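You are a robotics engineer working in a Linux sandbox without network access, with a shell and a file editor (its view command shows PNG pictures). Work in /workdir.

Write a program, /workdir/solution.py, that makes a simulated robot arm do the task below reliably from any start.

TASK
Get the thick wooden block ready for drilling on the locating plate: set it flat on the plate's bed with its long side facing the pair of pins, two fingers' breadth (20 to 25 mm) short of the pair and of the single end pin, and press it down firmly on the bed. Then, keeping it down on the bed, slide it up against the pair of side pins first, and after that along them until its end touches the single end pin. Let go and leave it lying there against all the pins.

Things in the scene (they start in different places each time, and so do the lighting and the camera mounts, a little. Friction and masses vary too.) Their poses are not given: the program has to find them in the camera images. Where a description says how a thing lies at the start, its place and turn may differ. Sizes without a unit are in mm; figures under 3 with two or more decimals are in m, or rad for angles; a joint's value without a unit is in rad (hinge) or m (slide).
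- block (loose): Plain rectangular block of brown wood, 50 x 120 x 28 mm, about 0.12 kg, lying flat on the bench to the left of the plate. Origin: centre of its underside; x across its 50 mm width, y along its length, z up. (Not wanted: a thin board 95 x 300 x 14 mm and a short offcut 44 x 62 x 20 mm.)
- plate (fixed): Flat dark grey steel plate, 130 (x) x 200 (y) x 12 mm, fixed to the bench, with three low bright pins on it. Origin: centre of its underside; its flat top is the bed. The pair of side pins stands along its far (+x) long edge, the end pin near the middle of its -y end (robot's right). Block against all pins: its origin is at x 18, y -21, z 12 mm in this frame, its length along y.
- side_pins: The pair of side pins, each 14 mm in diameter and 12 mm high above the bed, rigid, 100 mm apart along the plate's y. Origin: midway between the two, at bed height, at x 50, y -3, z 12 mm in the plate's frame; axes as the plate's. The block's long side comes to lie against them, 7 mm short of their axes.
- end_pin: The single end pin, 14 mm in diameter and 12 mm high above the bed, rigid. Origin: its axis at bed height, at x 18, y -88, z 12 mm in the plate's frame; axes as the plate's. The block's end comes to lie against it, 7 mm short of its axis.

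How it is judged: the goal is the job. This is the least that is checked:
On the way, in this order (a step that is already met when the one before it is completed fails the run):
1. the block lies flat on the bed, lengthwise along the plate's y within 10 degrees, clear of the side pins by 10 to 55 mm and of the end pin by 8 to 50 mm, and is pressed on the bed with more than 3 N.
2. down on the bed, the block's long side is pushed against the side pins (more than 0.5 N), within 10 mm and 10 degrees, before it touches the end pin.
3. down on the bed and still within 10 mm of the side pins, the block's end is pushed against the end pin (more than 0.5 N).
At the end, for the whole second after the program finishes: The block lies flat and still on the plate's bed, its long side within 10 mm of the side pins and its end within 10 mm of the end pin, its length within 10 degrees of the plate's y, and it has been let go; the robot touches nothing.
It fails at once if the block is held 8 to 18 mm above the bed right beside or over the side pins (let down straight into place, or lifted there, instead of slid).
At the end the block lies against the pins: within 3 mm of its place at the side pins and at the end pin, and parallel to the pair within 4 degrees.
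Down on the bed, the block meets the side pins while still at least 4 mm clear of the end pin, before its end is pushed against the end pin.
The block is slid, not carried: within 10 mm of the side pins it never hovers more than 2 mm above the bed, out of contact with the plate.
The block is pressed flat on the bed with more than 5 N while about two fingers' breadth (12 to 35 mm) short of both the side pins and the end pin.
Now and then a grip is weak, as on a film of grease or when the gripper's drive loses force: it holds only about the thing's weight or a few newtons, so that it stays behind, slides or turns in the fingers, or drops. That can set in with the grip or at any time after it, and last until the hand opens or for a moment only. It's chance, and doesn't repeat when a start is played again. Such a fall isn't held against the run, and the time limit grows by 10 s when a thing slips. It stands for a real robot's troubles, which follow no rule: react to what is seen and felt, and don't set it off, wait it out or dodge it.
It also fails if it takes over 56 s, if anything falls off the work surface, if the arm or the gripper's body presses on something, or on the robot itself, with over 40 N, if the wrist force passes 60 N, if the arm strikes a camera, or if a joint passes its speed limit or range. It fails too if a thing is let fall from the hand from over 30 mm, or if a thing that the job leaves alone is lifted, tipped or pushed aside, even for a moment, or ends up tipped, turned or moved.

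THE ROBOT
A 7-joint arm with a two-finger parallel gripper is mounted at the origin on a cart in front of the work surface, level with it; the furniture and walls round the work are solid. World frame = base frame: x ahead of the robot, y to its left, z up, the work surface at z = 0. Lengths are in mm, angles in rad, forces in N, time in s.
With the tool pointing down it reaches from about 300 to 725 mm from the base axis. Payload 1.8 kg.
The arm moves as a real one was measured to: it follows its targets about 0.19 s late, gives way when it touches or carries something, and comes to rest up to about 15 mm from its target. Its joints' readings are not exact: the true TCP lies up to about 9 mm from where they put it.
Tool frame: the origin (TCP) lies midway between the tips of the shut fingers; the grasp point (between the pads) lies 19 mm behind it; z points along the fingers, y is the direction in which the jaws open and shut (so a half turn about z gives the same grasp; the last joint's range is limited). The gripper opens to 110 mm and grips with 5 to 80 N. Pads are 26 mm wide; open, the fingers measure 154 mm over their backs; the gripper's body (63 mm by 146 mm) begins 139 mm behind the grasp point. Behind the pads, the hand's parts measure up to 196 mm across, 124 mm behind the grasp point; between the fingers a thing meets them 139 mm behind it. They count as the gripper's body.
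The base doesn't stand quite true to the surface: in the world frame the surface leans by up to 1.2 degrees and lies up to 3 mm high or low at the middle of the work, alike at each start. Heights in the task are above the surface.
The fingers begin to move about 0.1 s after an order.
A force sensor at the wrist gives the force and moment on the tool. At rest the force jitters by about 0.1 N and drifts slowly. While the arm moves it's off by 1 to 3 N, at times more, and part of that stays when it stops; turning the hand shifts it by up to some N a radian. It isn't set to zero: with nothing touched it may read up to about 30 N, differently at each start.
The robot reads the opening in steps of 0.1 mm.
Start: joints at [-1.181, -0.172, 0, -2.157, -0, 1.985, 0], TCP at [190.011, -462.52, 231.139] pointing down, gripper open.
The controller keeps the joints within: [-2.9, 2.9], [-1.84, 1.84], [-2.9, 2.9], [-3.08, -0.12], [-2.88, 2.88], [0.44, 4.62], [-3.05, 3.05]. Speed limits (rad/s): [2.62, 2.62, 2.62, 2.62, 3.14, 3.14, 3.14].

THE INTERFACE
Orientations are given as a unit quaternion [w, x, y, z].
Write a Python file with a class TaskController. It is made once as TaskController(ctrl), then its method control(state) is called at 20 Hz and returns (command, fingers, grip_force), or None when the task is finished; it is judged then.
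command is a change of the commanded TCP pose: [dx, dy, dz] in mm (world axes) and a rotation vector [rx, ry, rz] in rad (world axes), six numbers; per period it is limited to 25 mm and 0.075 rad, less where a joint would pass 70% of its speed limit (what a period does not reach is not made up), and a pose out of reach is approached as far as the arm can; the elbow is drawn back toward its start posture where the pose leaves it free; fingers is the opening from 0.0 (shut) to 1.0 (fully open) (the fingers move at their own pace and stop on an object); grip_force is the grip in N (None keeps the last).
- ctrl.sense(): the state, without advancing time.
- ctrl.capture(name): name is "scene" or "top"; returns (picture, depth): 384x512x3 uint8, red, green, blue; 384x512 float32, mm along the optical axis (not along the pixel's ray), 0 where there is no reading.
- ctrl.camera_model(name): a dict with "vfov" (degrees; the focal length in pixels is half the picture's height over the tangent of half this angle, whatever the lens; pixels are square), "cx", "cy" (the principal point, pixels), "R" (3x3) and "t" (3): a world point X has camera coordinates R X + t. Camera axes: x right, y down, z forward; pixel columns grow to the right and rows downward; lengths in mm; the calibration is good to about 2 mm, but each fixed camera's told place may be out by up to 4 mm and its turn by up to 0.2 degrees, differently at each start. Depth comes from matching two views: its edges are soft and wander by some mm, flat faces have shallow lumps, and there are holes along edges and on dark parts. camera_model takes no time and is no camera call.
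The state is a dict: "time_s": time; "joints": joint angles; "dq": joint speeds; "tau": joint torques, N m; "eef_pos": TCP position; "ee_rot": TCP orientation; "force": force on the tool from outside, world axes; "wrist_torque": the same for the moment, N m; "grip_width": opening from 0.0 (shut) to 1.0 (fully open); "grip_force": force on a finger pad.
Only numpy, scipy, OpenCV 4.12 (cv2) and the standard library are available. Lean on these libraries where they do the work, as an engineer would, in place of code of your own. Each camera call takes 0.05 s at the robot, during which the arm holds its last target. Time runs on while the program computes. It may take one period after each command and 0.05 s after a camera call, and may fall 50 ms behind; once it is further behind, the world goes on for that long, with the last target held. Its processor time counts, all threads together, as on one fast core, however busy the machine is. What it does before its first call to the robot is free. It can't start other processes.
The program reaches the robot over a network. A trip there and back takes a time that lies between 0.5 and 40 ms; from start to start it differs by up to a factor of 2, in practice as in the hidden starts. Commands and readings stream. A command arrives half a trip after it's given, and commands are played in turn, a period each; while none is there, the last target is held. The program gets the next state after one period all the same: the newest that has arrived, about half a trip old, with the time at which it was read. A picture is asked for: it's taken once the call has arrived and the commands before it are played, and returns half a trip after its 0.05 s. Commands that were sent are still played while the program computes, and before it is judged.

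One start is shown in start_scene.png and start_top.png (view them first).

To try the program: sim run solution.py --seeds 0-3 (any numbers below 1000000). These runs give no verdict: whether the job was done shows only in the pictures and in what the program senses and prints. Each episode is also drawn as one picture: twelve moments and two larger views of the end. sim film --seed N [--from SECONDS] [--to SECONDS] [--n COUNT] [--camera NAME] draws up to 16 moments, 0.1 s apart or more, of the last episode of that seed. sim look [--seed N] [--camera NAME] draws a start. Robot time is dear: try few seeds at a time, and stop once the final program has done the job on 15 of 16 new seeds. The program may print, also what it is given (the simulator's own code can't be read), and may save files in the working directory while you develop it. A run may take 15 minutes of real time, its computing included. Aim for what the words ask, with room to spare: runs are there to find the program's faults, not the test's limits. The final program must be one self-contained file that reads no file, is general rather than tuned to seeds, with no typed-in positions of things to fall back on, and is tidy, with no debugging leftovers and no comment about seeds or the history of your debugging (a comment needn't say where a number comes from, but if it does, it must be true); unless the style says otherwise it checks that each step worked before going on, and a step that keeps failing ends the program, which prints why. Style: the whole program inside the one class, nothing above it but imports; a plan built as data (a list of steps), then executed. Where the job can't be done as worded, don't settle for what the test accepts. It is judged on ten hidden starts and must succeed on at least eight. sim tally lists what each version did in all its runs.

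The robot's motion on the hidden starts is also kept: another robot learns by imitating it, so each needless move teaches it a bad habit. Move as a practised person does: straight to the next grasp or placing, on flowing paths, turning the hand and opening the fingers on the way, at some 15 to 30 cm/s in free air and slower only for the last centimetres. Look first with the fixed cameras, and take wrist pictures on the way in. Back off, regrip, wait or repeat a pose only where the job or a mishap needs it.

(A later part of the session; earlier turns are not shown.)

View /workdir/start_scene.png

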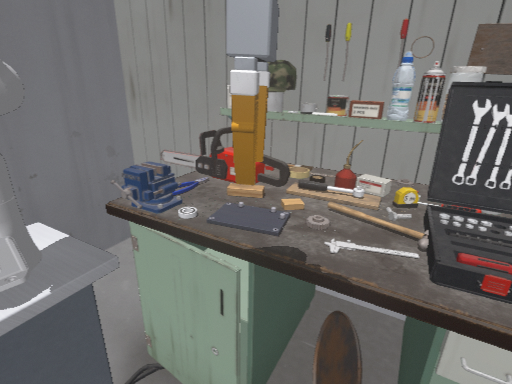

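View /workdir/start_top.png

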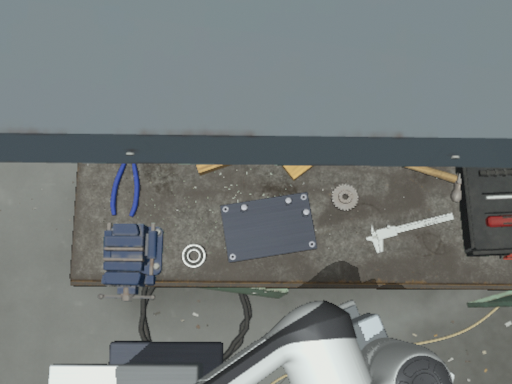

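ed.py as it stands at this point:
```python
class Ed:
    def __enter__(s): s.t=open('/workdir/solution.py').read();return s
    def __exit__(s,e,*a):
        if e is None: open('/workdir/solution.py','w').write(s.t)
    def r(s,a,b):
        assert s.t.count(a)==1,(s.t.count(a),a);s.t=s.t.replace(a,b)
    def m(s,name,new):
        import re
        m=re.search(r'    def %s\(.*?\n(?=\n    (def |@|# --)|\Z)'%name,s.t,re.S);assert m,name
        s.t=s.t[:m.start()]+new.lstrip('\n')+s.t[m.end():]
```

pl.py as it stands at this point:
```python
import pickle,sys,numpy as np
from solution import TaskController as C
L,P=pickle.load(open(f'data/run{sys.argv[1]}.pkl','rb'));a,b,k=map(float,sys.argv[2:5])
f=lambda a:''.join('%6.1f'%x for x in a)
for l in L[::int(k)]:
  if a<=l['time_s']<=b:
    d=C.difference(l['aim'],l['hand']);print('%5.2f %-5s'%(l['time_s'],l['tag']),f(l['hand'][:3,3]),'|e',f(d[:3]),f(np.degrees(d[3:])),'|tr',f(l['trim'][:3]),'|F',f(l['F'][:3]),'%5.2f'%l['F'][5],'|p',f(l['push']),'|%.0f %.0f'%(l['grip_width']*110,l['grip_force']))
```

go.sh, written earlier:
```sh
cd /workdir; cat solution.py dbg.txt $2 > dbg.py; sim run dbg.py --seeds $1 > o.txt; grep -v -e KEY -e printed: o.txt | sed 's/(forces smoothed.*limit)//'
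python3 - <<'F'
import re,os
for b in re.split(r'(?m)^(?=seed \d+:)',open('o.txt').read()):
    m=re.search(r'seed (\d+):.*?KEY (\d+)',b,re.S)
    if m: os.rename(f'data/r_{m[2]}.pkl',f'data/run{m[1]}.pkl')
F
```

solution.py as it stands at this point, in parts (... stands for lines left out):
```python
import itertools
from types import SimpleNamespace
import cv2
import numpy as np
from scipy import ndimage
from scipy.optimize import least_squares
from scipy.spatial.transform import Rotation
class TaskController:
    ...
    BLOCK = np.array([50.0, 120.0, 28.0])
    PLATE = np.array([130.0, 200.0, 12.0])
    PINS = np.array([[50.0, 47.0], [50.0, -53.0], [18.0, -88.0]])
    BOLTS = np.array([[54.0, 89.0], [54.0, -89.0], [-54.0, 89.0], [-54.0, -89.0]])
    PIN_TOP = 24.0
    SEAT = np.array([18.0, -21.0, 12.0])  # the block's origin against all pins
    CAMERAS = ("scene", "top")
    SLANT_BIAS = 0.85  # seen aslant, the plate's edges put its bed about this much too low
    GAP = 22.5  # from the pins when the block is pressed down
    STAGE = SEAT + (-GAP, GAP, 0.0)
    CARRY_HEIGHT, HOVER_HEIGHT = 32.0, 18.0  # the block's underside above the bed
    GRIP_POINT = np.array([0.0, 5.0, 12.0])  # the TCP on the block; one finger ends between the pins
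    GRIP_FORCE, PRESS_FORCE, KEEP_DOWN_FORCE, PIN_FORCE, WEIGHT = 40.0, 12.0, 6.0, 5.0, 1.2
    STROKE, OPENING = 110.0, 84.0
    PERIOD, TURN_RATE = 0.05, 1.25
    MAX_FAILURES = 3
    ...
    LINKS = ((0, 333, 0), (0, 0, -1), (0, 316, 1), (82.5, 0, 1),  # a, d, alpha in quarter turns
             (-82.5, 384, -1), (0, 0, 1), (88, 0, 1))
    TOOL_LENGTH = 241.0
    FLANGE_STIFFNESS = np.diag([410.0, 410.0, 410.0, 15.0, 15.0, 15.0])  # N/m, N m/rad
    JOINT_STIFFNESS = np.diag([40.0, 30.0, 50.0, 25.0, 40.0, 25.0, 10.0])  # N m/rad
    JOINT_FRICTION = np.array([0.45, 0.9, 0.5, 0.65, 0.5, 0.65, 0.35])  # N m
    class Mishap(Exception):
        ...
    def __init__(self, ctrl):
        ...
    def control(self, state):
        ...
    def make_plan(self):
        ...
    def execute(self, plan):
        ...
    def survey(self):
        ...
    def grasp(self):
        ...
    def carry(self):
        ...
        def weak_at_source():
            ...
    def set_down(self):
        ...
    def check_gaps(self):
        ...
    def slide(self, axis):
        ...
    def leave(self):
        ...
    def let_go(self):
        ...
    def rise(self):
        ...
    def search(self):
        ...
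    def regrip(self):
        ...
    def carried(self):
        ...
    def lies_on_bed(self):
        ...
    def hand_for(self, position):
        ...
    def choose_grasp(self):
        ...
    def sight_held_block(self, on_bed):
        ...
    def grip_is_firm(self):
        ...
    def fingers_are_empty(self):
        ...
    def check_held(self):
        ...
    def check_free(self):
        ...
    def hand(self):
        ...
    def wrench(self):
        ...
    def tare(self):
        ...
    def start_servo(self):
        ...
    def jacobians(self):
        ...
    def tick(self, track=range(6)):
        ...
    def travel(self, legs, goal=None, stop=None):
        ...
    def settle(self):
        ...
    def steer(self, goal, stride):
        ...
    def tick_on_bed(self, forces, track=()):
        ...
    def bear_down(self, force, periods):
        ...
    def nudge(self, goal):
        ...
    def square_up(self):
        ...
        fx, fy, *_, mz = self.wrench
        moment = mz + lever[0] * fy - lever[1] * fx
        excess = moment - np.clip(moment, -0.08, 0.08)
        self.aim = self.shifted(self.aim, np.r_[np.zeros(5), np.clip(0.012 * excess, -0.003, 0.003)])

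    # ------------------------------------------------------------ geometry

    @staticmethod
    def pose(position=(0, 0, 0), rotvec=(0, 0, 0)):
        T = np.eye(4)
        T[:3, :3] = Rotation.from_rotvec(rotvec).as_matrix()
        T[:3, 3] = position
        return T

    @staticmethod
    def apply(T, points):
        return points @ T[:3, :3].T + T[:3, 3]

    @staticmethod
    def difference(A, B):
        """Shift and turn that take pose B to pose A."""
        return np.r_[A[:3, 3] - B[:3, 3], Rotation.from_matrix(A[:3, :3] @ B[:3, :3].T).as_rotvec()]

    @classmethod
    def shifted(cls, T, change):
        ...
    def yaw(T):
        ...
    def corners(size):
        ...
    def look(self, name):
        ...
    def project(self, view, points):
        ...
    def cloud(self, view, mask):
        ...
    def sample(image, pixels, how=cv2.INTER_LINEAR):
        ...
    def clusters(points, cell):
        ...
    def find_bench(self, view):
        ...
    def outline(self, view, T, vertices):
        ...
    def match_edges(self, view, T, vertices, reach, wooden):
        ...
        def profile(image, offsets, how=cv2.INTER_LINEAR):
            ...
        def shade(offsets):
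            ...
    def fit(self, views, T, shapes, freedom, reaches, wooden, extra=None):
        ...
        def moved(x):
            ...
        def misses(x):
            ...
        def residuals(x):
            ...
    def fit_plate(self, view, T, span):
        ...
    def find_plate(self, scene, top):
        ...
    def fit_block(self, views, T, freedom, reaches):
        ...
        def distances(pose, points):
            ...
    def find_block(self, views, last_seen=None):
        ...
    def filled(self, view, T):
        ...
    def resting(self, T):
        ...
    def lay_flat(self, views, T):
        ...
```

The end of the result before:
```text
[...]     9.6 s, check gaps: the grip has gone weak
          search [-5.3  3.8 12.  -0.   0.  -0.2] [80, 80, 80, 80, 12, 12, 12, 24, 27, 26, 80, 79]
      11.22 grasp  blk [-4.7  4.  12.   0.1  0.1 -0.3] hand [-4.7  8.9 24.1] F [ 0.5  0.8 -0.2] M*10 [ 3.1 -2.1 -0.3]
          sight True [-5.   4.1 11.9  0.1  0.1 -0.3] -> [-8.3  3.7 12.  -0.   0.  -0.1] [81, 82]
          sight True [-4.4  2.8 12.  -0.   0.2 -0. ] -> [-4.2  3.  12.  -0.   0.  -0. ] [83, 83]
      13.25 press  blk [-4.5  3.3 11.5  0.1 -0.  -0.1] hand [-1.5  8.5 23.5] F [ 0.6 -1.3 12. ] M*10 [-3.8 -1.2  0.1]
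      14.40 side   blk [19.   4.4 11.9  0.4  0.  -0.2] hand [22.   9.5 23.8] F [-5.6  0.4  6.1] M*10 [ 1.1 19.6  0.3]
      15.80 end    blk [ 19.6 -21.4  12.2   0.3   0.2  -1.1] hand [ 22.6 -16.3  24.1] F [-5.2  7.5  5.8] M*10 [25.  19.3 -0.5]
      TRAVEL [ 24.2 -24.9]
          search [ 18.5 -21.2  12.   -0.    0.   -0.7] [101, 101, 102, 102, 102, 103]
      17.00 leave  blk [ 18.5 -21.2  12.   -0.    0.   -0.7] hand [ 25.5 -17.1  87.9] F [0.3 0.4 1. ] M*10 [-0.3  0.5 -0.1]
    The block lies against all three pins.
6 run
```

```bash
cd /workdir; python3 - <<'E'
from ed import Ed
with Ed() as e:
    e.m('nudge','''
    def nudge(self, goal):
        """Ease the hand to a nearby goal with the block resting lightly on the bed."""
        for _ in range(60):
            before = self.hand
            self.steer(goal, 1.2)
            yield from self.tick_on_bed({2: -3.0}, track=(5,))
            miss, moved = (goal - self.hand)[:2, 3], (self.hand - before)[:2, 3]
            if max(abs(miss - 2 * moved)) < 0.8 and max(abs(moved)) < 0.35:
                break
            self.push[:2] += 0.07 * np.clip((self.aim - self.hand)[:2, 3] - 5 * moved, -2.5, 2.5)
        self.push[:2] = self.rubbing[:] = 0.0
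        yield from self.bear_down(3.0, 2)
''')
    e.r("[0.45, 0.9, 0.5, 0.65, 0.5, 0.65, 0.35]","[0.15, 0.9, 0.15, 0.65, 0.35, 0.65, 0.35]")
    e.r("        goal = self.choose_grasp()\n","        goal = self.pose(self.jaw_offset) @ self.choose_grasp()\n")
    e.r("        self.fingers = 1.0\n","        self.jaw_offset = np.zeros(3)  # the joints' error across the jaws, once it has been seen\n        self.fingers = 1.0\n")
    e.r("np.linalg.inv(hand) @ found\n","np.linalg.inv(hand) @ found\n            self.jaw_offset = -self.held[1, 3] * hand[:3, 1]\n")
E
cat > nud.txt <<'E'

Dbg = TaskController
class TaskController(Dbg):
    def check_gaps(s):
        yield from super().check_gaps()
        for d in [(2.5,0),(0,0),(0,3),(-2,1),(1,-1),(-2,1),(-10,15),(0,0)]:
            t=s.state['time_s'];yield from s.nudge(s.hand_for(s.STAGE+(*d,0)));t=s.state['time_s']-t
            a=s.carried[:2,3]-s.STAGE[:2]-d
            yield from s.bear_down(3,6)
            print('NUDGE',d,'%.2f'%t,a,s.carried[:2,3]-s.STAGE[:2]-d)
E
bash go.sh 18 nud.txt
```

```text
seed 18: ran (33.0 s, 0.43 s of it while the program computed)
  peaks : {'wrist_N': 10.87, 'joint_speed': 0.49}
       0.00 survey blk [-28.  213.5   0.    0.    0.  -86.3] hand [-281.  -120.9  239.8] F [ -4.4 -11.3   1. ] M*10 [0.2 0.1 0.2]
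       3.60 grasp  blk [-26.4 213.4   0.   -0.1   0.  -86.3] hand [-21.4 213.7  11.7] F [-0.2  0.5  1.9] M*10 [0.3 0.5 0.1]
       5.95 carry  blk [-6.6  3.3 28.3  0.3 -0.2  0.2] hand [-6.6  8.2 41. ] F [ 1.2 -0.1 -1. ] M*10 [-1.9  0.6 -1.2]
          sight False [-6.   4.1 26.9  0.4 -0.2  0.4] -> [-9.8 11.9 27.   0.3 -0.1 -0.4] [73, 77]
       7.12 set    blk [-4.4  1.6 12.7 -0.2 -0.   0. ] hand [-0.1 -1.1 25.4] F [-0.2  0.3  3. ] M*10 [ 0.7  1.3 -0.3]
          sight True [-4.2  1.5 12.5 -0.3 -0.   0.1] -> [-2.5  2.1 12.  -0.  -0.   0.4] [76, 76]
          sight True [-3.8  1.3 11.9 -0.4 -0.3  0.1] -> [-4.   1.1 12.  -0.  -0.   0.4] [77, 77]
    NUDGE (2.5, 0) 1.05 [ 1.  -0.7] [ 1.  -0.7]
    NUDGE (0, 0) 1.80 [ 0.  -0.8] [ 0. -1.]
    NUDGE (0, 3) 1.75 [ 0.6 -0.1] [ 0.3 -0.8]
    NUDGE (-2, 1) 2.00 [ 0.5 -0.8] [ 0.5 -0.8]
    NUDGE (1, -1) 0.70 [ 0.4 -0.8] [ 0.4 -0.8]
    NUDGE (-2, 1) 1.45 [ 0.1 -0.8] [ 0.1 -0.9]
    NUDGE (-10, 15) 1.00 [ 0.2 -0.6] [ 0.2 -0.7]
    NUDGE (0, 0) 1.45 [0.5 0.2] [0.5 0.1]
      27.05 check  blk [-4.   1.6 11.7 -0.5 -0.5 -0. ] hand [-1.  -1.6 24.9] F [0.3 0.3 3.2] M*10 [ 2.4 -0.  -0.3]
      27.70 press  blk [-4.2  1.7 11.4 -0.4 -0.5 -0. ] hand [-1.2 -1.5 24.5] F [ 0.1  1.  11.9] M*10 [ 4.8  3.  -0.1]
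      28.85 side   blk [18.9  0.2 11.7 -0.6 -0.3 -0.1] hand [21.8 -3.1 24.9] F [-5.1 -0.4  5.5] M*10 [ 0.9 19.7 -0.3]
      30.15 end    blk [ 19.4 -21.5  12.   -0.5  -0.3  -1.3] hand [ 22.3 -24.8  25.2] F [-5.   6.9  5.8] M*10 [24.9 20.  -1. ]
      TRAVEL [ 23.5 -23.3]
          search [ 18.7 -21.5  12.   -0.    0.   -0.7] [127, 127, 128, 128, 58, 17, 27, 128, 128]
      31.35 leave  blk [ 18.7 -21.5  12.   -0.    0.   -0.7] hand [ 26.6 -24.7  89. ] F [ 0.1 -0.3  1.9] M*10 [ 1.  -0.2  0.1]
    The block lies against all three pins.
seed 18 drawn, picture: /workdir/pics/film_45_18.png
1 run
```

```bash
cd /workdir; wc -l solution.py; sed -n '1,/# ---* geometry/p' solution.py
```

```bash
cd /workdir; sim film --seed 17 --from 3 --to 12 --n 12; python3 pl.py 17 2.9 6.8 3;python3 pl.py 17 10.7 13 2
```

```text
762 solution.py
import itertools
from types import SimpleNamespace

import cv2
import numpy as np
from scipy import ndimage
from scipy.optimize import least_squares
from scipy.spatial.transform import Rotation


class TaskController:
    """Sets a wooden block on a locating plate and slides it against the pins.

    Lengths are in mm, forces in N, poses are 4x4 matrices. Once the plate has
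    been found, cameras, block and hand are all described in the plate's frame.
    """

    BLOCK = np.array([50.0, 120.0, 28.0])
    PLATE = np.array([130.0, 200.0, 12.0])
    PINS = np.array([[50.0, 47.0], [50.0, -53.0], [18.0, -88.0]])
    BOLTS = np.array([[54.0, 89.0], [54.0, -89.0], [-54.0, 89.0], [-54.0, -89.0]])
    PIN_TOP = 24.0
    SEAT = np.array([18.0, -21.0, 12.0])  # the block's origin against all pins
    CAMERAS = ("scene", "top")
    SLANT_BIAS = 0.85  # seen aslant, the plate's edges put its bed about this much too low

    GAP = 22.5  # from the pins when the block is pressed down
    STAGE = SEAT + (-GAP, GAP, 0.0)
    CARRY_HEIGHT, HOVER_HEIGHT = 32.0, 18.0  # the block's underside above the bed
    GRIP_POINT = np.array([0.0, 5.0, 12.0])  # the TCP on the block; one finger ends between the pins
    GRIP_FORCE, PRESS_FORCE, KEEP_DOWN_FORCE, PIN_FORCE, WEIGHT = 40.0, 12.0, 6.0, 5.0, 1.2
    STROKE, OPENING = 110.0, 84.0
    PERIOD, TURN_RATE = 0.05, 1.25
    MAX_FAILURES = 3

    # The arm as springs (at the flange and in the joints) working against joint friction.
    LINKS = ((0, 333, 0), (0, 0, -1), (0, 316, 1), (82.5, 0, 1),  # a, d, alpha in quarter turns
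             (-82.5, 384, -1), (0, 0, 1), (88, 0, 1))
    TOOL_LENGTH = 241.0
    FLANGE_STIFFNESS = np.diag([410.0, 410.0, 410.0, 15.0, 15.0, 15.0])  # N/m, N m/rad
    JOINT_STIFFNESS = np.diag([40.0, 30.0, 50.0, 25.0, 40.0, 25.0, 10.0])  # N m/rad
    JOINT_FRICTION = np.array([0.15, 0.9, 0.15, 0.65, 0.35, 0.65, 0.35])  # N m

    class Mishap(Exception):
        """A step did not work; the text says why."""

    # ---------------------------------------------------------------- plan

    def __init__(self, ctrl):
        cv2.setNumThreads(1)
        self.ctrl = ctrl
        self.state = None
        self.plate = None  # in the world
        self.plate_seen_by = {}
        self.block = None  # where it was last seen
        self.held = None  # the block in the hand's frame, while gripped
        self.reverse = False  # whether the block is to be turned end for end
        self.lifted = self.picked_tilted = False
        self.jaw_offset = np.zeros(3)  # the joints' error across the jaws, once it has been seen
        self.fingers = 1.0
        self.commands = self.execute(self.make_plan())

    def control(self, state):
        self.state = state
        return next(self.commands, None)

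    def make_plan(self):
        """Each step: its name, its action, what mends a mishap in it and the step to go on from."""
        find_again = [self.let_go, self.search]
        grip_again = find_again + [self.regrip]
        return [
            ("survey", self.survey, [], "survey"),
            ("grasp", self.grasp, find_again, "grasp"),
            ("carry", self.carry, find_again, "grasp"),
            ("set down", self.set_down, find_again, "grasp"),
            ("check gaps", self.check_gaps, find_again, "grasp"),
            ("press", lambda: self.bear_down(self.PRESS_FORCE, 6), find_again, "grasp"),
            ("slide to side pins", lambda: self.slide(0), grip_again, "slide to side pins"),
            ("slide to end pin", lambda: self.slide(1), grip_again, "slide to side pins"),
            ("leave", self.leave, grip_again, "slide to side pins"),
        ]

    def execute(self, plan):
        names = [step[0] for step in plan]
        failures = dict.fromkeys(names, 0)
        index, mending = 0, []
        while index < len(plan):
            name, action, remedies, resume = plan[index]
            try:
                for act in mending + [action]:
                    yield from act()
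                index, mending = index + 1, []
            except self.Mishap as mishap:
                failures[name] += 1
                print(f"{self.state['time_s']:.1f} s, {name}: {mishap}")
                if failures[name] > self.MAX_FAILURES:
                    print(f"Giving up: '{name}' keeps failing ({mishap}).")
                    if self.plate is not None:
                        yield from self.let_go()
                        yield from self.rise()
                    return
                index, mending = names.index(resume), remedies
        print("The block lies against all three pins.")

    # --------------------------------------------------------------- steps

    def survey(self):
        """Find plate and block with the fixed cameras."""
        self.plate_seen_by = {}
        views = [self.look(name) for name in self.CAMERAS]
        seen = self.find_plate(*views)
        if seen is None:
            raise self.Mishap("the plate is not to be seen")
        for view in views:
            view.extrinsic = view.extrinsic @ seen[view.name]
        self.block = self.find_block(views)
        if self.block is None:
            raise self.Mishap("the block is not to be seen")
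        self.block[2, 3] = 0.0
        self.plate_seen_by = seen
        self.plate = seen["top"].copy()
        self.plate[:3, 3] = (seen["top"][:3, 3] + seen["scene"][:3, 3]) / 2
        self.start_servo()
        yield from ()

    def grasp(self):
        """Reach the block and grip it across its width."""
        self.picked_tilted = self.block[2, 2] < np.cos(0.06)
        goal = self.pose(self.jaw_offset) @ self.choose_grasp()
        target = goal[:3, 3]
        offset = self.apply(np.linalg.inv(goal), self.aim[:3, 3])
        turn = np.linalg.norm(self.difference(goal, self.aim)[3:])
        astride = abs(offset[0]) < 30 and abs(offset[1]) < 10 and turn < 0.25
        legs = [(target, 70)]
        if not astride:
            legs = [(target + (0, 0, 80), 280), (target + (0, 0, 22), 140)] + legs
            if self.aim[2, 3] < target[2] + 40:
                legs.insert(0, (np.r_[self.aim[:2, 3], target[2] + 80], 200))
        self.fingers = self.OPENING / self.STROKE
        self.tare()
        yield from self.travel(legs, goal, self.check_free)
        yield from self.settle()
        self.tare()
        self.fingers = 0.0
        for _ in range(16):
            yield from self.tick(track=())
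            if self.grip_is_firm():
                break
        else:
            raise self.Mishap("the fingers did not close firmly on the block")
        self.held = np.linalg.inv(goal) @ self.block
        self.held[2, 3] += self.hand[2, 3] - target[2]

    def carry(self):
        """Bring the block in one arc, round the pins, to just above its place on the bed."""
        self.lifted = not self.lies_on_bed()
        if not self.lifted:
            return
        source = self.hand
        goal = self.hand_for(self.STAGE + (0, 0, self.HOVER_HEIGHT))
        height = max(goal[2, 3] - self.HOVER_HEIGHT + self.CARRY_HEIGHT, source[2, 3] + 30)
        bend = goal[:2, 3] + (0.25, 0.6) * (source - goal)[:2, 3]
        legs = [(np.r_[source[:2, 3], height], 140), (np.r_[bend, height], 230),
                (np.r_[goal[:2, 3], height], 190), (goal[:3, 3], 70)]

        def weak_at_source():
            self.check_free()
            self.check_held()
            return not self.grip_is_firm() and np.linalg.norm((self.aim - source)[:2, 3]) < 15

        self.push[2] = self.WEIGHT
        self.held[2, 3] += 1.0  # the hand sags under the load
        if (yield from self.travel(legs, goal, weak_at_source)):
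            yield from self.travel([(source[:3, 3], 100)], source, self.check_free)
            yield from self.settle()
            raise self.Mishap("the grip is too weak to lift the block")

    def set_down(self):
        """Lower the block, corrected by a picture on the way, until it touches the bed."""
        if not self.lifted:
            return
        for period in itertools.count():
            if period == 3:
                self.tare()
                self.sight_held_block(on_bed=False)
            goal, height = self.hand_for(self.STAGE), self.carried[2, 3] - self.SEAT[2]
            self.steer(goal, 2.0)
            self.aim[2, 3] -= 22 * self.PERIOD
            yield from self.tick(track=(0, 1, 3, 4, 5))
            self.check_held()
            if period > 3 and self.wrench[2] > (3.0 if height < 6 else 7.0):
                break
            self.check_free()
            if height < -5 or self.aim[2, 3] < goal[2, 3] - 30:
                raise self.Mishap("the bed was not felt under the block")
        self.push[2] -= 4.0
        self.aim[2, 3] = self.hand[2, 3]

    def check_gaps(self):
        """See that the block lies flat, two fingers short of the pins; nudge it there if it does not."""
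        if self.picked_tilted:
            raise self.Mishap("the block was picked up tilted and needs a fresh grip to lie flat")
        yield from self.bear_down(3.0, 1)
        for _ in range(4):
            self.sight_held_block(on_bed=True)
            if max(abs(self.block[:2, 3] - self.STAGE[:2])) < 1.9:
                return
            yield from self.nudge(self.hand_for(self.STAGE))
        raise self.Mishap("the block does not come to lie two fingers short of the pins")

    def slide(self, axis):
        """Slide the block on the bed until it is felt to stop: at the side pins (0) or the end pin (1)."""
        sign = (1, -1)[axis]
        forces = {2: -self.KEEP_DOWN_FORCE, **({0: self.PIN_FORCE} if axis else {})}
        track = () if axis else (1,)
        stop = self.hand[axis, 3] + self.SEAT[axis] - self.carried[axis, 3]
        self.push[axis] = 1.5 * sign
        gaps, drags = [], []
        while True:
            ahead = sign * (stop - self.aim[axis, 3])
            if ahead > 0:
                self.aim[axis, 3] += sign * min(35, 15 + 4 * ahead) * self.PERIOD
            else:
                self.push[axis] += 0.6 * sign
            if axis:
                self.square_up()
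            yield from self.tick_on_bed(forces, track)
            gaps.append(sign * (stop - self.hand[axis, 3]))
            resistance = -sign * self.wrench[axis]
            stalled = len(gaps) > 3 and gaps[-4] - gaps[-1] < 0.6
            if gaps[-1] > 4 and not stalled:
                drags.append(resistance)
            drag = np.median(drags[-6:]) if drags else 4.0
            if stalled and gaps[-1] < 4.5 and resistance > drag + 4.0:
                return
            if gaps[-1] < -7:
                raise self.Mishap("the hand went on without the block meeting the pin")
            if abs(self.push[axis]) > 25:
                raise self.Mishap(f"the block sticks {gaps[-1]:.0f} mm short")

    def leave(self):
        """Let go, lift the hand clear and see that the block lies against the pins."""
        yield from self.let_go()
        yield from self.rise()
        yield from self.search()
        miss = self.block[:3, 3] - self.SEAT
        if max(abs(miss)) > 2.3 or abs(self.yaw(self.block)) > np.radians(3):
            raise self.Mishap(f"the block lies {miss.round(1)} mm from its place")

    # ------------------------------------------------------------ recovery

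    def let_go(self):
        """Take the load off the hand and open it."""
        if self.held is not None:
            self.block, self.held = self.carried, None
        dropped = self.fingers_are_empty()
        if not dropped:
            self.aim = self.hand
            self.aims = [self.hand] * len(self.aims)
        self.push[:] = self.rubbing[:] = 0.0
        for period in range(9 if dropped else 5):
            if period == 2:
                self.fingers = self.OPENING / self.STROKE
            yield from self.tick(track=())

    def rise(self):
        yield from self.travel([(self.aim[:3, 3] + (0, 0, 60), 200)])

    def search(self):
        """Find the loose block again, moving the arm out of the cameras' way only if need be."""
        for shift in (None, (0, 0, 70), (-100, 100, 60)):
            if shift and self.aim[2, 3] < 200:
                yield from self.travel([(self.aim[:3, 3] + shift, 250)])
                yield from self.settle()
            views = [self.look(name) for name in self.CAMERAS]
            found = self.find_block(views, last_seen=self.block)
            if found is not None:
                self.block = self.lay_flat(views, found)
                return
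        raise self.Mishap("the block is not to be seen")

    def regrip(self):
        """Take a fresh grip on the block where it lies on the bed."""
        if not self.lies_on_bed():
            raise self.Mishap("the block no longer lies on the bed")
        yield from self.grasp()
        yield from self.bear_down(self.KEEP_DOWN_FORCE, 1)
        self.sight_held_block(on_bed=True)

    # ------------------------------------------------------ hand and block

    @property
    def carried(self):
        """The gripped block's pose, going by the arm."""
        return self.hand @ self.held

    def lies_on_bed(self):
        """Whether the block was last seen flat on the bed, in line with the pins."""
        offset = abs(self.block[:3, 3] - self.STAGE)
        return all(offset < (28, 28, 2)) and abs(self.yaw(self.block)) < 0.1 and self.block[2, 2] > np.cos(0.06)

    def hand_for(self, position):
        """Hand pose that puts the gripped block flat and square at a position."""
        return self.pose(position, (0, 0, np.pi * self.reverse)) @ np.linalg.inv(self.held)

    def choose_grasp(self):
        """The grasp, and the way round of the block, with the least turning within the wrist's range."""
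        block_yaw = self.yaw(self.block)
        level = self.pose(self.block[:3, 3], (0, 0, block_yaw))
        pitch = np.arcsin(self.block[2, 1]) * np.sign(level[:3, 1] @ self.block[:3, 1])
        self.block = level @ self.pose(rotvec=(pitch, 0, 0))
        hand_yaw = np.arctan2(self.hand[1, 0], self.hand[0, 0])
        places = self.apply(self.plate, np.array([self.hand[:3, 3], self.block[:3, 3], self.STAGE]))
        bearings = np.arctan2(places[:, 1], places[:, 0])
        options = []
        for side, halves, laps in itertools.product((-1, 1), (-1, 0, 1), (-1, 0, 1)):
            first = block_yaw + side * np.pi / 2 - hand_yaw + 2 * np.pi * laps
            second = halves * np.pi - block_yaw
            wrist = self.state["joints"][6] + bearings[1:] - bearings[0] - (first, first + second)
            excess = max(max(abs(wrist)) - 2.7, abs(first) - 3.0, abs(second) - 3.0, 0)
            options.append((100 * excess + abs(first) + 1.5 * abs(second), side, halves != 0))
        _, side, self.reverse = min(options)
        point = self.GRIP_POINT * (1, -1 if self.reverse else 1, 1)
        return self.block @ self.pose(point, (0, 0, side * np.pi / 2)) @ self.pose(rotvec=(np.pi, 0, 0))

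    def sight_held_block(self, on_bed):
        """Correct the block's pose in the hand from a picture."""
        before = self.hand
        views = [self.look("scene")]
        self.state = self.ctrl.sense()
        hand = self.shifted(before, self.difference(self.hand, before) / 2)
        guess = hand @ self.held
        if on_bed:
            guess = self.pose((*guess[:2, 3], self.SEAT[2]), (0, 0, np.arctan2(guess[1, 0], guess[0, 0])))
        found, support = self.fit_block(views, guess, (20, 20, 0.05, 0.001, 0.001, 0.02), (5, 3, 1.5, 1.5))
        slipped, more = self.fit_block(views, guess, (5, 30, 10, 0.5, 0.001, 0.02), (8, 5, 3, 1.5))
        if more > 1.25 * support:
            found, support = slipped, more
        if on_bed and (support < 35 or found[2, 2] < np.cos(0.05) or found[2, 3] > self.SEAT[2] + 4):
            raise self.Mishap("the block is not seen flat on the bed")
        if support >= 35:
            self.block, self.held = found, np.linalg.inv(hand) @ found
            self.jaw_offset = -self.held[1, 3] * hand[:3, 1]

    def grip_is_firm(self):
        width = self.state["grip_width"] * self.STROKE
        return abs(width - self.BLOCK[0]) < 5 and self.state["grip_force"] > self.GRIP_FORCE / 2

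    def fingers_are_empty(self):
        return self.state["grip_width"] * self.STROKE < self.BLOCK[0] - 8

    def check_held(self):
        if self.fingers_are_empty():
            raise self.Mishap("the block has left the fingers")

    def check_free(self):
        if np.linalg.norm(self.wrench[:3]) > 14:
            raise self.Mishap("the hand met something on its way")

    # -------------------------------------------------------------- motion

    @property
    def hand(self):
        """The TCP's pose according to the joints."""
        turn = Rotation.from_quat(np.roll(self.state["ee_rot"], -1)).as_rotvec()
        return np.linalg.inv(self.plate) @ self.pose(self.state["eef_pos"], turn)

    @property
    def wrench(self):
        """Force and moment on the tool since the last tare."""
        raw = np.array([self.state["force"], self.state["wrist_torque"]]) @ self.plate[:3, :3]
        return raw.ravel() - self.zero

    def tare(self):
        self.zero = np.mean(self.readings[-4:], 0)

    def start_servo(self):
        self.aim = self.hand  # where the hand is meant to be
        self.target = self.hand  # what the robot has been told
        self.aims = [self.hand] * 7
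        self.push = np.zeros(3)  # force that the hand is meant to exert
        self.trim = np.array([0, 0, 2.0, 0, 0, 0])  # integral of the tracking error
        self.rubbing = np.zeros(7)  # the way each joint last turned
        self.zero = np.zeros(6)
        self.readings = [self.wrench]

    def jacobians(self):
        """Jacobians of the TCP and of the flange, in m and rad."""
        T, frames = np.linalg.inv(self.plate), []
        for (a, d, alpha), angle in zip(self.LINKS, self.state["joints"]):
            T = T @ self.pose((a, 0, 0), (alpha * np.pi / 2, 0, 0)) @ self.pose((0, 0, d), (0, 0, angle))
            frames.append(T)
        axes, origins = np.array(frames)[:, :3, 2], np.array(frames)[:, :3, 3]
        points = self.apply(self.hand, np.array([[0, 0, 0], [0, 0, -self.TOOL_LENGTH]]))
        return [np.c_[np.cross(axes, point - origins) / 1000, axes].T for point in points]

    def tick(self, track=range(6)):
        """Send one command: the aim, plus what friction, the push and the tracked axes' errors call for."""
        tcp, flange = self.jacobians()
        to_mm = np.repeat((1000.0, 1.0), 3)
        stride = self.difference(self.aim, self.aims[-1])
        turned = np.linalg.pinv(tcp) @ (stride / to_mm)
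        self.rubbing += (np.sign(turned) - self.rubbing) * np.minimum(abs(turned) / 0.002, 0.5)

        error = np.mean([self.difference(aim, self.hand) for aim in self.aims[:5]], 0)  # the arm is late
        pace = np.linalg.norm(self.difference(self.aim, self.aims[0]) * np.repeat((1, 200), 3))
        error *= np.isin(range(6), track) / (1 + (pace / 40) ** 2)
        self.trim = np.clip(self.trim + 0.1 * error, *np.outer((-1, 1), np.repeat((12, 0.04), 3)))
        self.aims = self.aims[1:] + [self.aim.copy()]

        stiffness = flange.T @ self.FLANGE_STIFFNESS @ flange + self.JOINT_STIFFNESS
        torque = self.JOINT_FRICTION * self.rubbing + tcp[:3].T @ self.push
        lead = tcp @ np.linalg.solve(stiffness, torque) * to_mm
        command = self.difference(self.shifted(self.aim, lead + self.trim + 0.5 * error), self.target)
        command /= max(1, np.linalg.norm(command[:3]) / 22, np.linalg.norm(command[3:]) / 0.074)
        self.target = self.shifted(self.target, command)
        yield (command.reshape(2, 3) @ self.plate[:3, :3].T).ravel(), self.fingers, self.GRIP_FORCE
        self.readings.append(self.wrench + self.zero)

    def travel(self, legs, goal=None, stop=None):
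        """Flow through `legs` of (point, speed), turning to the goal's attitude while moving across.

        Returns True if `stop()` ended the move early.
        """
        start = self.aim.copy()
        points = np.array([start[:3, 3]] + [point for point, _ in legs])
        lengths = np.linalg.norm(np.diff(points, axis=0), axis=1)
        durations = lengths / [speed for _, speed in legs] + 1e-3
        turn = np.zeros(3) if goal is None else self.difference(goal, start)[3:]
        across = np.linalg.norm(np.diff(points[:, :2], axis=0), axis=1) + 1e-3
        shares = across / across.sum()
        knots = np.r_[0, np.maximum(durations, shares * np.linalg.norm(turn) / self.TURN_RATE).cumsum()]
        changes = np.c_[points - points[0], np.outer(np.r_[0, shares.cumsum()], turn)]
        window = np.hanning(15)[1:-1]
        times = self.PERIOD * np.arange(-5, np.ceil(knots[-1] / self.PERIOD) + 7)
        path = np.array([np.interp(times, knots, column) for column in changes.T])
        for change in ndimage.convolve1d(path, window / window.sum(), mode="nearest").T:
            self.aim = self.shifted(start, change)
            yield from self.tick()
            if stop and stop():
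                return True
        return False

    def settle(self):
        """Let the lagging arm catch up with its aim."""
        for _ in range(16):
            before = self.hand
            yield from self.tick()
            miss, moved = (np.linalg.norm((self.hand - T)[:3, 3]) for T in (self.aim, before))
            if miss < 3.0 and moved < 0.8:
                return

    def steer(self, goal, stride):
        """Move the aim one stride toward a goal, keeping its height."""
        change = self.difference(goal, self.aim) * (1, 1, 0, 1, 1, 1)
        limit = np.repeat((stride, 0.02), 3)
        self.aim = self.shifted(self.aim, np.clip(change, -limit, limit))

    def tick_on_bed(self, forces, track=()):
        """One period with the block on the bed, regulating the forces {axis: N} that the hand exerts."""
        for axis, force in forces.items():
            self.push[axis] += np.clip(0.2 * (force + self.wrench[axis]), -1.5, 1.5)
        yield from self.tick(track)
        if not self.grip_is_firm():
            raise self.Mishap("the grip has gone weak")
        if self.carried[2, 3] < self.SEAT[2] - 3.0:
            raise self.Mishap("the fingers slide down the block")

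    def bear_down(self, force, periods):
        """Press the block on the bed until the force has been felt for some periods."""
        for _ in range(40):
            yield from self.tick_on_bed({2: -force})
            periods -= self.wrench[2] > 0.8 * force
            if periods == 0:
                return
        raise self.Mishap("the pressing force was not reached")

    def nudge(self, goal):
        """Ease the hand to a nearby goal with the block resting lightly on the bed."""
        for _ in range(60):
            before = self.hand
            self.steer(goal, 1.2)
            yield from self.tick_on_bed({2: -3.0}, track=(5,))
            miss, moved = (goal - self.hand)[:2, 3], (self.hand - before)[:2, 3]
            if max(abs(miss - 2 * moved)) < 0.8 and max(abs(moved)) < 0.35:
                break
            self.push[:2] += 0.07 * np.clip((self.aim - self.hand)[:2, 3] - 5 * moved, -2.5, 2.5)
        self.push[:2] = self.rubbing[:] = 0.0
        yield from self.bear_down(3.0, 2)

    def square_up(self):
        """Turn the hand so that both side pins share the load."""
        lever = (self.hand[:2, 3] - self.PINS[:2].mean(0) + (self.BLOCK[0] / 2, 0)) / 1000
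        fx, fy, *_, mz = self.wrench
        moment = mz + lever[0] * fy - lever[1] * fx
        excess = moment - np.clip(moment, -0.08, 0.08)
        self.aim = self.shifted(self.aim, np.r_[np.zeros(5), np.clip(0.012 * excess, -0.003, 0.003)])

    # ------------------------------------------------------------ geometry
```

```text
picture: /workdir/pics/part_0_17.png
 2.98 grasp   97.0 256.4  96.9 |e   17.7   9.4 -33.5   -0.1   0.4   3.8 |tr   -1.1  -1.1   0.7 |F    0.4  -0.2   1.0  0.54 |p    0.0   0.0   0.0 |84 0
 3.13 grasp  110.9 269.4  78.4 |e    4.1  -3.3 -34.0   -0.3   0.4   1.5 |tr   -1.0  -1.9   0.3 |F    0.2   0.8   0.4  0.54 |p    0.0   0.0   0.0 |84 0
 3.28 grasp  113.6 269.9  55.6 |e    1.4  -3.7 -26.5   -0.3   0.2   0.9 |tr   -0.9  -2.7   0.4 |F   -0.3  -0.4  -1.3  0.55 |p    0.0   0.0   0.0 |84 0
 3.43 grasp  113.7 265.6  36.2 |e    1.3   0.5 -17.3   -0.2  -0.1   0.9 |tr   -0.7  -2.8   0.8 |F   -0.5  -1.0  -0.6  0.54 |p    0.0   0.0   0.0 |84 0
 3.58 grasp  114.2 264.4  22.8 |e    0.8   1.8  -9.2   -0.2  -0.1   0.8 |tr   -0.5  -2.5   1.5 |F   -0.6  -0.9  -0.6  0.54 |p    0.0   0.0   0.0 |84 0
 3.73 grasp  115.0 265.9  15.7 |e    0.0   0.2  -3.6   -0.1  -0.1   0.6 |tr   -0.4  -2.2   2.1 |F   -0.5  -0.3  -0.0  0.54 |p    0.0   0.0   0.0 |84 0
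 3.88 grasp  115.6 266.7  13.2 |e   -0.6  -0.6  -1.2    0.1  -0.1   0.4 |tr   -0.5  -2.4   2.2 |F   -0.5  -0.7  -0.1  0.54 |p    0.0   0.0   0.0 |84 0
 4.03 grasp  115.9 265.4  12.8 |e   -0.9   0.7  -0.8    0.3  -0.0   0.4 |tr   -0.5  -2.4   2.2 |F   -0.2  -0.1  -0.1  0.00 |p    0.0   0.0   0.0 |84 0
 4.18 carry  115.7 263.4  12.4 |e   -0.7   2.7  -0.4    0.6  -0.1   0.4 |tr   -0.6  -2.1   2.1 |F   -0.2  -0.2   1.7  0.01 |p    0.0   0.0   1.2 |48 40
 4.33 carry  116.0 263.3  12.5 |e   -0.9   2.7   1.7    0.8  -0.0   0.3 |tr   -0.8  -1.2   2.0 |F   -0.1   0.2   1.7 -0.02 |p    0.0   0.0   1.2 |48 40
 4.48 carry  116.0 264.0  12.6 |e   -0.9   1.4  10.5    0.5  -0.0  -0.2 |tr   -1.1  -0.5   1.9 |F   -0.4  -0.3  -1.2 -0.00 |p    0.0   0.0   1.2 |48 40
 4.63 carry  116.6 265.5  15.1 |e   -3.0  -3.0  23.3   -0.2   0.1   0.2 |tr   -1.4  -0.3   2.2 |F   -0.3   0.2  -1.6 -0.00 |p    0.0   0.0   1.2 |48 40
 4.78 carry  116.1 264.0  25.6 |e  -10.9 -12.2  25.5   -0.4  -0.0   3.2 |tr   -1.7  -0.2   2.7 |F    0.1   0.1  -1.9  0.00 |p    0.0   0.0   1.2 |48 40
 4.93 carry  114.0 258.6  42.4 |e  -26.2 -27.1  13.5   -0.2   0.0   7.8 |tr   -1.9  -0.2   2.9 |F    0.4   0.5  -0.9 -0.00 |p    0.0   0.0   1.2 |48 40
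 5.08 carry  108.8 245.8  56.0 |e  -43.2 -39.6   0.4   -0.1   0.6  11.4 |tr   -2.4  -0.2   2.7 |F    1.8   0.7   0.3 -0.00 |p    0.0   0.0   1.2 |48 40
 5.23 carry   88.2 222.8  59.1 |e  -43.8 -42.5  -2.7   -0.1   0.2  12.7 |tr   -2.8  -0.2   2.6 |F   -0.1   0.7  -0.2 -0.02 |p    0.0   0.0   1.2 |48 40
 5.38 carry   62.6 193.4  57.5 |e  -34.1 -39.9  -1.0   -0.1  -0.3  12.8 |tr   -3.0  -0.1   2.5 |F   -1.0   0.1  -1.0 -0.02 |p    0.0   0.0   1.2 |48 40
 5.53 carry   39.8 164.6  56.2 |e  -20.6 -38.5   0.2   -0.1  -0.4  12.2 |tr   -3.1   0.2   2.5 |F   -0.3  -0.1  -1.0 -0.04 |p    0.0   0.0   1.2 |48 40
 5.68 carry   23.7 137.7  56.8 |e  -10.3 -39.5  -0.4    0.0  -0.4  11.7 |tr   -3.0   0.5   2.5 |F   -1.3  -0.6  -1.3 -0.08 |p    0.0   0.0   1.2 |48 40
 5.83 carry   13.5 112.2  57.8 |e   -5.6 -42.0  -1.4    0.2  -0.4  11.4 |tr   -2.8   0.8   2.5 |F   -0.8   0.1  -1.6 -0.12 |p    0.0   0.0   1.2 |48 40
 5.98 carry    7.3  85.9  59.5 |e   -4.7 -43.1  -3.3    0.5  -0.1  11.1 |tr   -2.6   1.0   2.3 |F    0.6   0.1  -0.3 -0.16 |p    0.0   0.0   1.2 |48 40
 6.13 carry    1.8  58.7  60.2 |e   -3.6 -38.1  -6.0    0.6   0.0   9.7 |tr   -2.4   1.1   2.1 |F    0.1  -0.7  -0.8 -0.21 |p    0.0   0.0   1.2 |48 40
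 6.28 carry   -3.2  32.5  59.2 |e   -0.8 -23.4 -10.1    0.6   0.0   6.4 |tr   -2.0   1.3   1.8 |F    0.2  -1.2  -0.9 -0.26 |p    0.0   0.0   1.2 |48 40
 6.43 carry   -6.2  13.3  55.3 |e    1.7  -6.7 -11.0    0.5   0.1   2.7 |tr   -1.4   1.8   1.3 |F    0.0  -2.2  -0.6 -0.29 |p    0.0   0.0   1.2 |48 40
 6.58 carry   -7.8   6.3  48.6 |e    3.3   0.2  -6.1    0.2  -0.2   0.5 |tr   -0.4   2.5   0.9 |F    0.4  -1.3  -1.0 -0.31 |p    0.0   0.0   1.2 |48 40
 6.73 set     -8.0   6.9  42.5 |e    3.5  -0.4  -1.2   -0.0  -0.4  -0.3 |tr    0.6   2.6   0.9 |F    0.1  -1.2  -1.0 -0.32 |p    0.0   0.0   1.2 |48 40
10.71 end     21.8 -26.8  25.4 |e   -1.3  -0.5   0.1   -0.2   0.1  -0.3 |tr    2.4   0.3   0.9 |F   -4.9   5.2   6.1 -0.03 |p    4.8  -6.9  -4.7 |48 40
10.81 leave   21.9 -26.9  25.5 |e    0.0   0.0   0.0    0.0   0.0   0.0 |tr    2.4   0.3   0.9 |F   -4.8   6.7   5.8 -0.04 |p    0.0   0.0   0.0 |48 40
10.91 leave   21.9 -26.9  25.5 |e   -0.0   0.0  -0.0   -0.0  -0.0   0.1 |tr    2.4   0.3   0.9 |F   -4.0   6.4   5.4 -0.03 |p    0.0   0.0   0.0 |48 40
11.01 leave   21.7 -26.6  25.4 |e    0.2  -0.3   0.1   -0.0  -0.0   0.1 |tr    2.4   0.3   0.9 |F   -2.2   2.4   4.1 -0.02 |p    0.0   0.0   0.0 |48 40
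11.11 leave   21.8 -26.6  25.4 |e    0.1  -0.3   0.5   -0.0  -0.0   0.1 |tr    2.4   0.2   0.9 |F    0.2   0.1   1.2  0.01 |p    0.0   0.0   0.0 |70 0
11.21 leave   21.8 -26.6  25.4 |e    0.1  -0.3   3.1   -0.0  -0.0   0.1 |tr    2.4   0.2   0.9 |F    0.2   0.2   1.0  0.00 |p    0.0   0.0   0.0 |82 0
11.31 leave   21.8 -26.6  25.5 |e    0.1  -0.2  10.3   -0.0  -0.0   0.1 |tr    2.5   0.1   1.0 |F    0.2   0.3   0.9  0.01 |p    0.0   0.0   0.0 |84 0
11.41 leave   22.6 -27.2  26.3 |e   -0.7   0.3  21.8    0.0   0.0   0.1 |tr    2.4   0.1   1.1 |F    0.2  -0.3   0.5 -0.00 |p    0.0   0.0   0.0 |84 0
11.51 leave   23.5 -27.9  29.8 |e   -1.7   1.0  32.9   -0.0   0.0   0.1 |tr    2.2   0.2   1.4 |F    0.0   0.4   0.6  0.01 |p    0.0   0.0   0.0 |84 0
11.61 leave   24.2 -28.1  38.3 |e   -2.3   1.2  36.8   -0.1  -0.1   0.1 |tr    2.0   0.4   1.8 |F   -0.3  -0.5   0.1  0.01 |p    0.0   0.0   0.0 |84 0
11.71 leave   25.1 -28.4  51.9 |e   -3.2   1.5  30.5   -0.1  -0.1   0.1 |tr    1.7   0.5   2.2 |F    0.1  -0.5   0.8  0.02 |p    0.0   0.0   0.0 |84 0
11.81 leave   25.9 -28.6  67.7 |e   -4.0   1.8  17.4   -0.0  -0.0   0.0 |tr    1.3   0.7   2.3 |F    0.8  -0.3   1.8  0.00 |p    0.0   0.0   0.0 |84 0
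11.91 leave   26.3 -28.6  81.1 |e   -4.4   1.7   4.4    0.1   0.2   0.0 |tr    0.6   1.0   2.0 |F    0.7   0.0   2.2  0.01 |p    0.0   0.0   0.0 |84 0
12.01 leave   25.9 -28.2  89.0 |e   -4.1   1.3  -3.5    0.2   0.3  -0.0 |tr    0.2   1.1   1.6 |F   -0.0  -0.1   2.6  0.00 |p    0.0   0.0   0.0 |84 0
```

```bash
cd /workdir; python3 - <<'E'
from ed import Ed
with Ed() as e:
    e.r("MAX_FAILURES = 3","MAX_FAILURES = 4")
    e.r("                index, mending = index + 1, []\n","                self.report(name)\n                index, mending = index + 1, []\n")
    e.r('''        print("The block lies against all three pins.")
''','''        print("The block lies against all three pins.")

    def report(self, name):
        """Print where a finished step has left the block."""
        gripped = self.held is not None
        side, end = ((self.carried if gripped else self.block)[:2, 3] - self.SEAT[:2]) * (-1, 1)
        load = f", force {self.wrench[:3].round(1)} N" if gripped else ""
        print(f"{self.state['time_s']:.1f} s, {name}: done, gaps {side:.1f} and {end:.1f} mm{load}")
''')
    e.r('''        return all(offset < (28, 28, 2)) and abs(self.yaw(self.block)) < 0.1 and self.block[2, 2] > np.cos(0.06)
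''','''        return all(offset < (28, 28, 2)) and abs(self.yaw(self.block)) < 0.1 and self.is_level(self.block)
''')
    e.r("self.block[2, 2] < np.cos(0.06)","not self.is_level(self.block)")
    e.r("found[2, 2] < np.cos(0.05)","not self.is_level(found)")
    e.r('''    @staticmethod
    def corners''','''    @staticmethod
    def is_level(T):
        return T[2, 2] > np.cos(np.radians(3))

    @staticmethod
    def corners''')
    e.r("# the hand sags under the load","# the lifted block hangs a little lower than the joints say")
E
cat > wk.txt <<'E'

Dbg = TaskController
class TaskController(Dbg):
    hit=set()
    def control(s,st):
        if s.held is not None and s.tag not in s.hit and ((s.tag=='side' and s.carried[0,3]>8) or (s.tag=='end' and s.carried[1,3]<-9)):
            s.hit.add(s.tag);st=dict(st,grip_force=3.)
        return super().control(st)
E
bash go.sh 22 wk.txt | grep -v ' blk '
```

```text
seed 22: ran (24.7 s, 1.4 s of it while the program computed)
  peaks : {'wrist_N': 12.95, 'joint_speed': 0.18}
    0.0 s, survey: done, gaps -83.6 and 319.6 mm
    4.0 s, grasp: done, gaps -84.9 and 318.2 mm, force [0.5 0.7 2.6] N
    6.7 s, carry: done, gaps 24.6 and 22.9 mm, force [-0.8  0.4 -1.4] N
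          sight False [-5.1  3.7 26.3  0.1 -0.4  0. ] -> [-6.4  7.1 26.4  0.1 -0.3 -0.7] [76, 76]
    7.9 s, set down: done, gaps 20.6 and 24.3 mm, force [-0.4  0.6  3.1] N
          sight True [-2.5  3.2 12.   0.2  0.5 -0.2] -> [-2.2  2.8 12.   0.  -0.  -0.2] [77, 77]
          sight True [-3.6  1.  12.3  0.3  0.3  0. ] -> [-3.3  1.2 12.   0.  -0.  -0.1] [78, 78]
    9.5 s, check gaps: done, gaps 21.2 and 22.2 mm, force [-0.1  0.1  2.1] N
    10.2 s, press: done, gaps 20.1 and 23.5 mm, force [ 0.2  0.3 12.3] N
    10.7 s, slide to side pins: the grip has gone weak
          search [15.   0.2 12.   0.  -0.   0.4] [74, 22, 21, 17, 74, 74]
          sight True [15.7  1.3 11.8  0.1  0.1  0.6] -> [15.3  0.2 12.   0.  -0.   0.5] [77, 77]
    13.6 s, slide to side pins: done, gaps -0.3 and 20.8 mm, force [-8.4  1.1  6.4] N
    14.2 s, slide to end pin: the grip has gone weak
          search [ 17.4 -15.9  12.   -0.   -0.   -0.2] [77, 33, 33, 31, 15, 12, 14, 17, 19, 16, 77, 77]
    16.2 s, slide to side pins: the grip has gone weak
          search [ 16.8 -15.7  12.   -0.   -0.   -1. ] [75, 75, 75, 75, 14, 11, 12, 18, 16, 44, 75, 75]
    18.0 s, slide to side pins: the grip has gone weak
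          search [ 16.4 -15.3  12.    0.   -0.   -1.4] [75, 75, 44, 64, 20, 14, 17, 76, 75]
          sight True [ 16.9 -14.5  11.8   0.1  -0.   -1.4] -> [ 16.9 -15.3  12.    0.   -0.   -1.5] [77, 77]
    21.1 s, slide to side pins: done, gaps -1.5 and 4.3 mm, force [-10.  -1.   6.] N
      TRAVEL [ 22.7 -19.9]
    21.9 s, slide to end pin: done, gaps -1.8 and -0.8 mm, force [-4.5  6.9  5.8] N
          search [ 19.4 -21.1  12.    0.   -0.   -2.9] [107, 107, 107, 107, 107, 107]
    23.1 s, leave: done, gaps -1.4 and -0.1 mm
    The block lies against all three pins.
seed 22 drawn, picture: /workdir/pics/film_46_22.png
1 run
```

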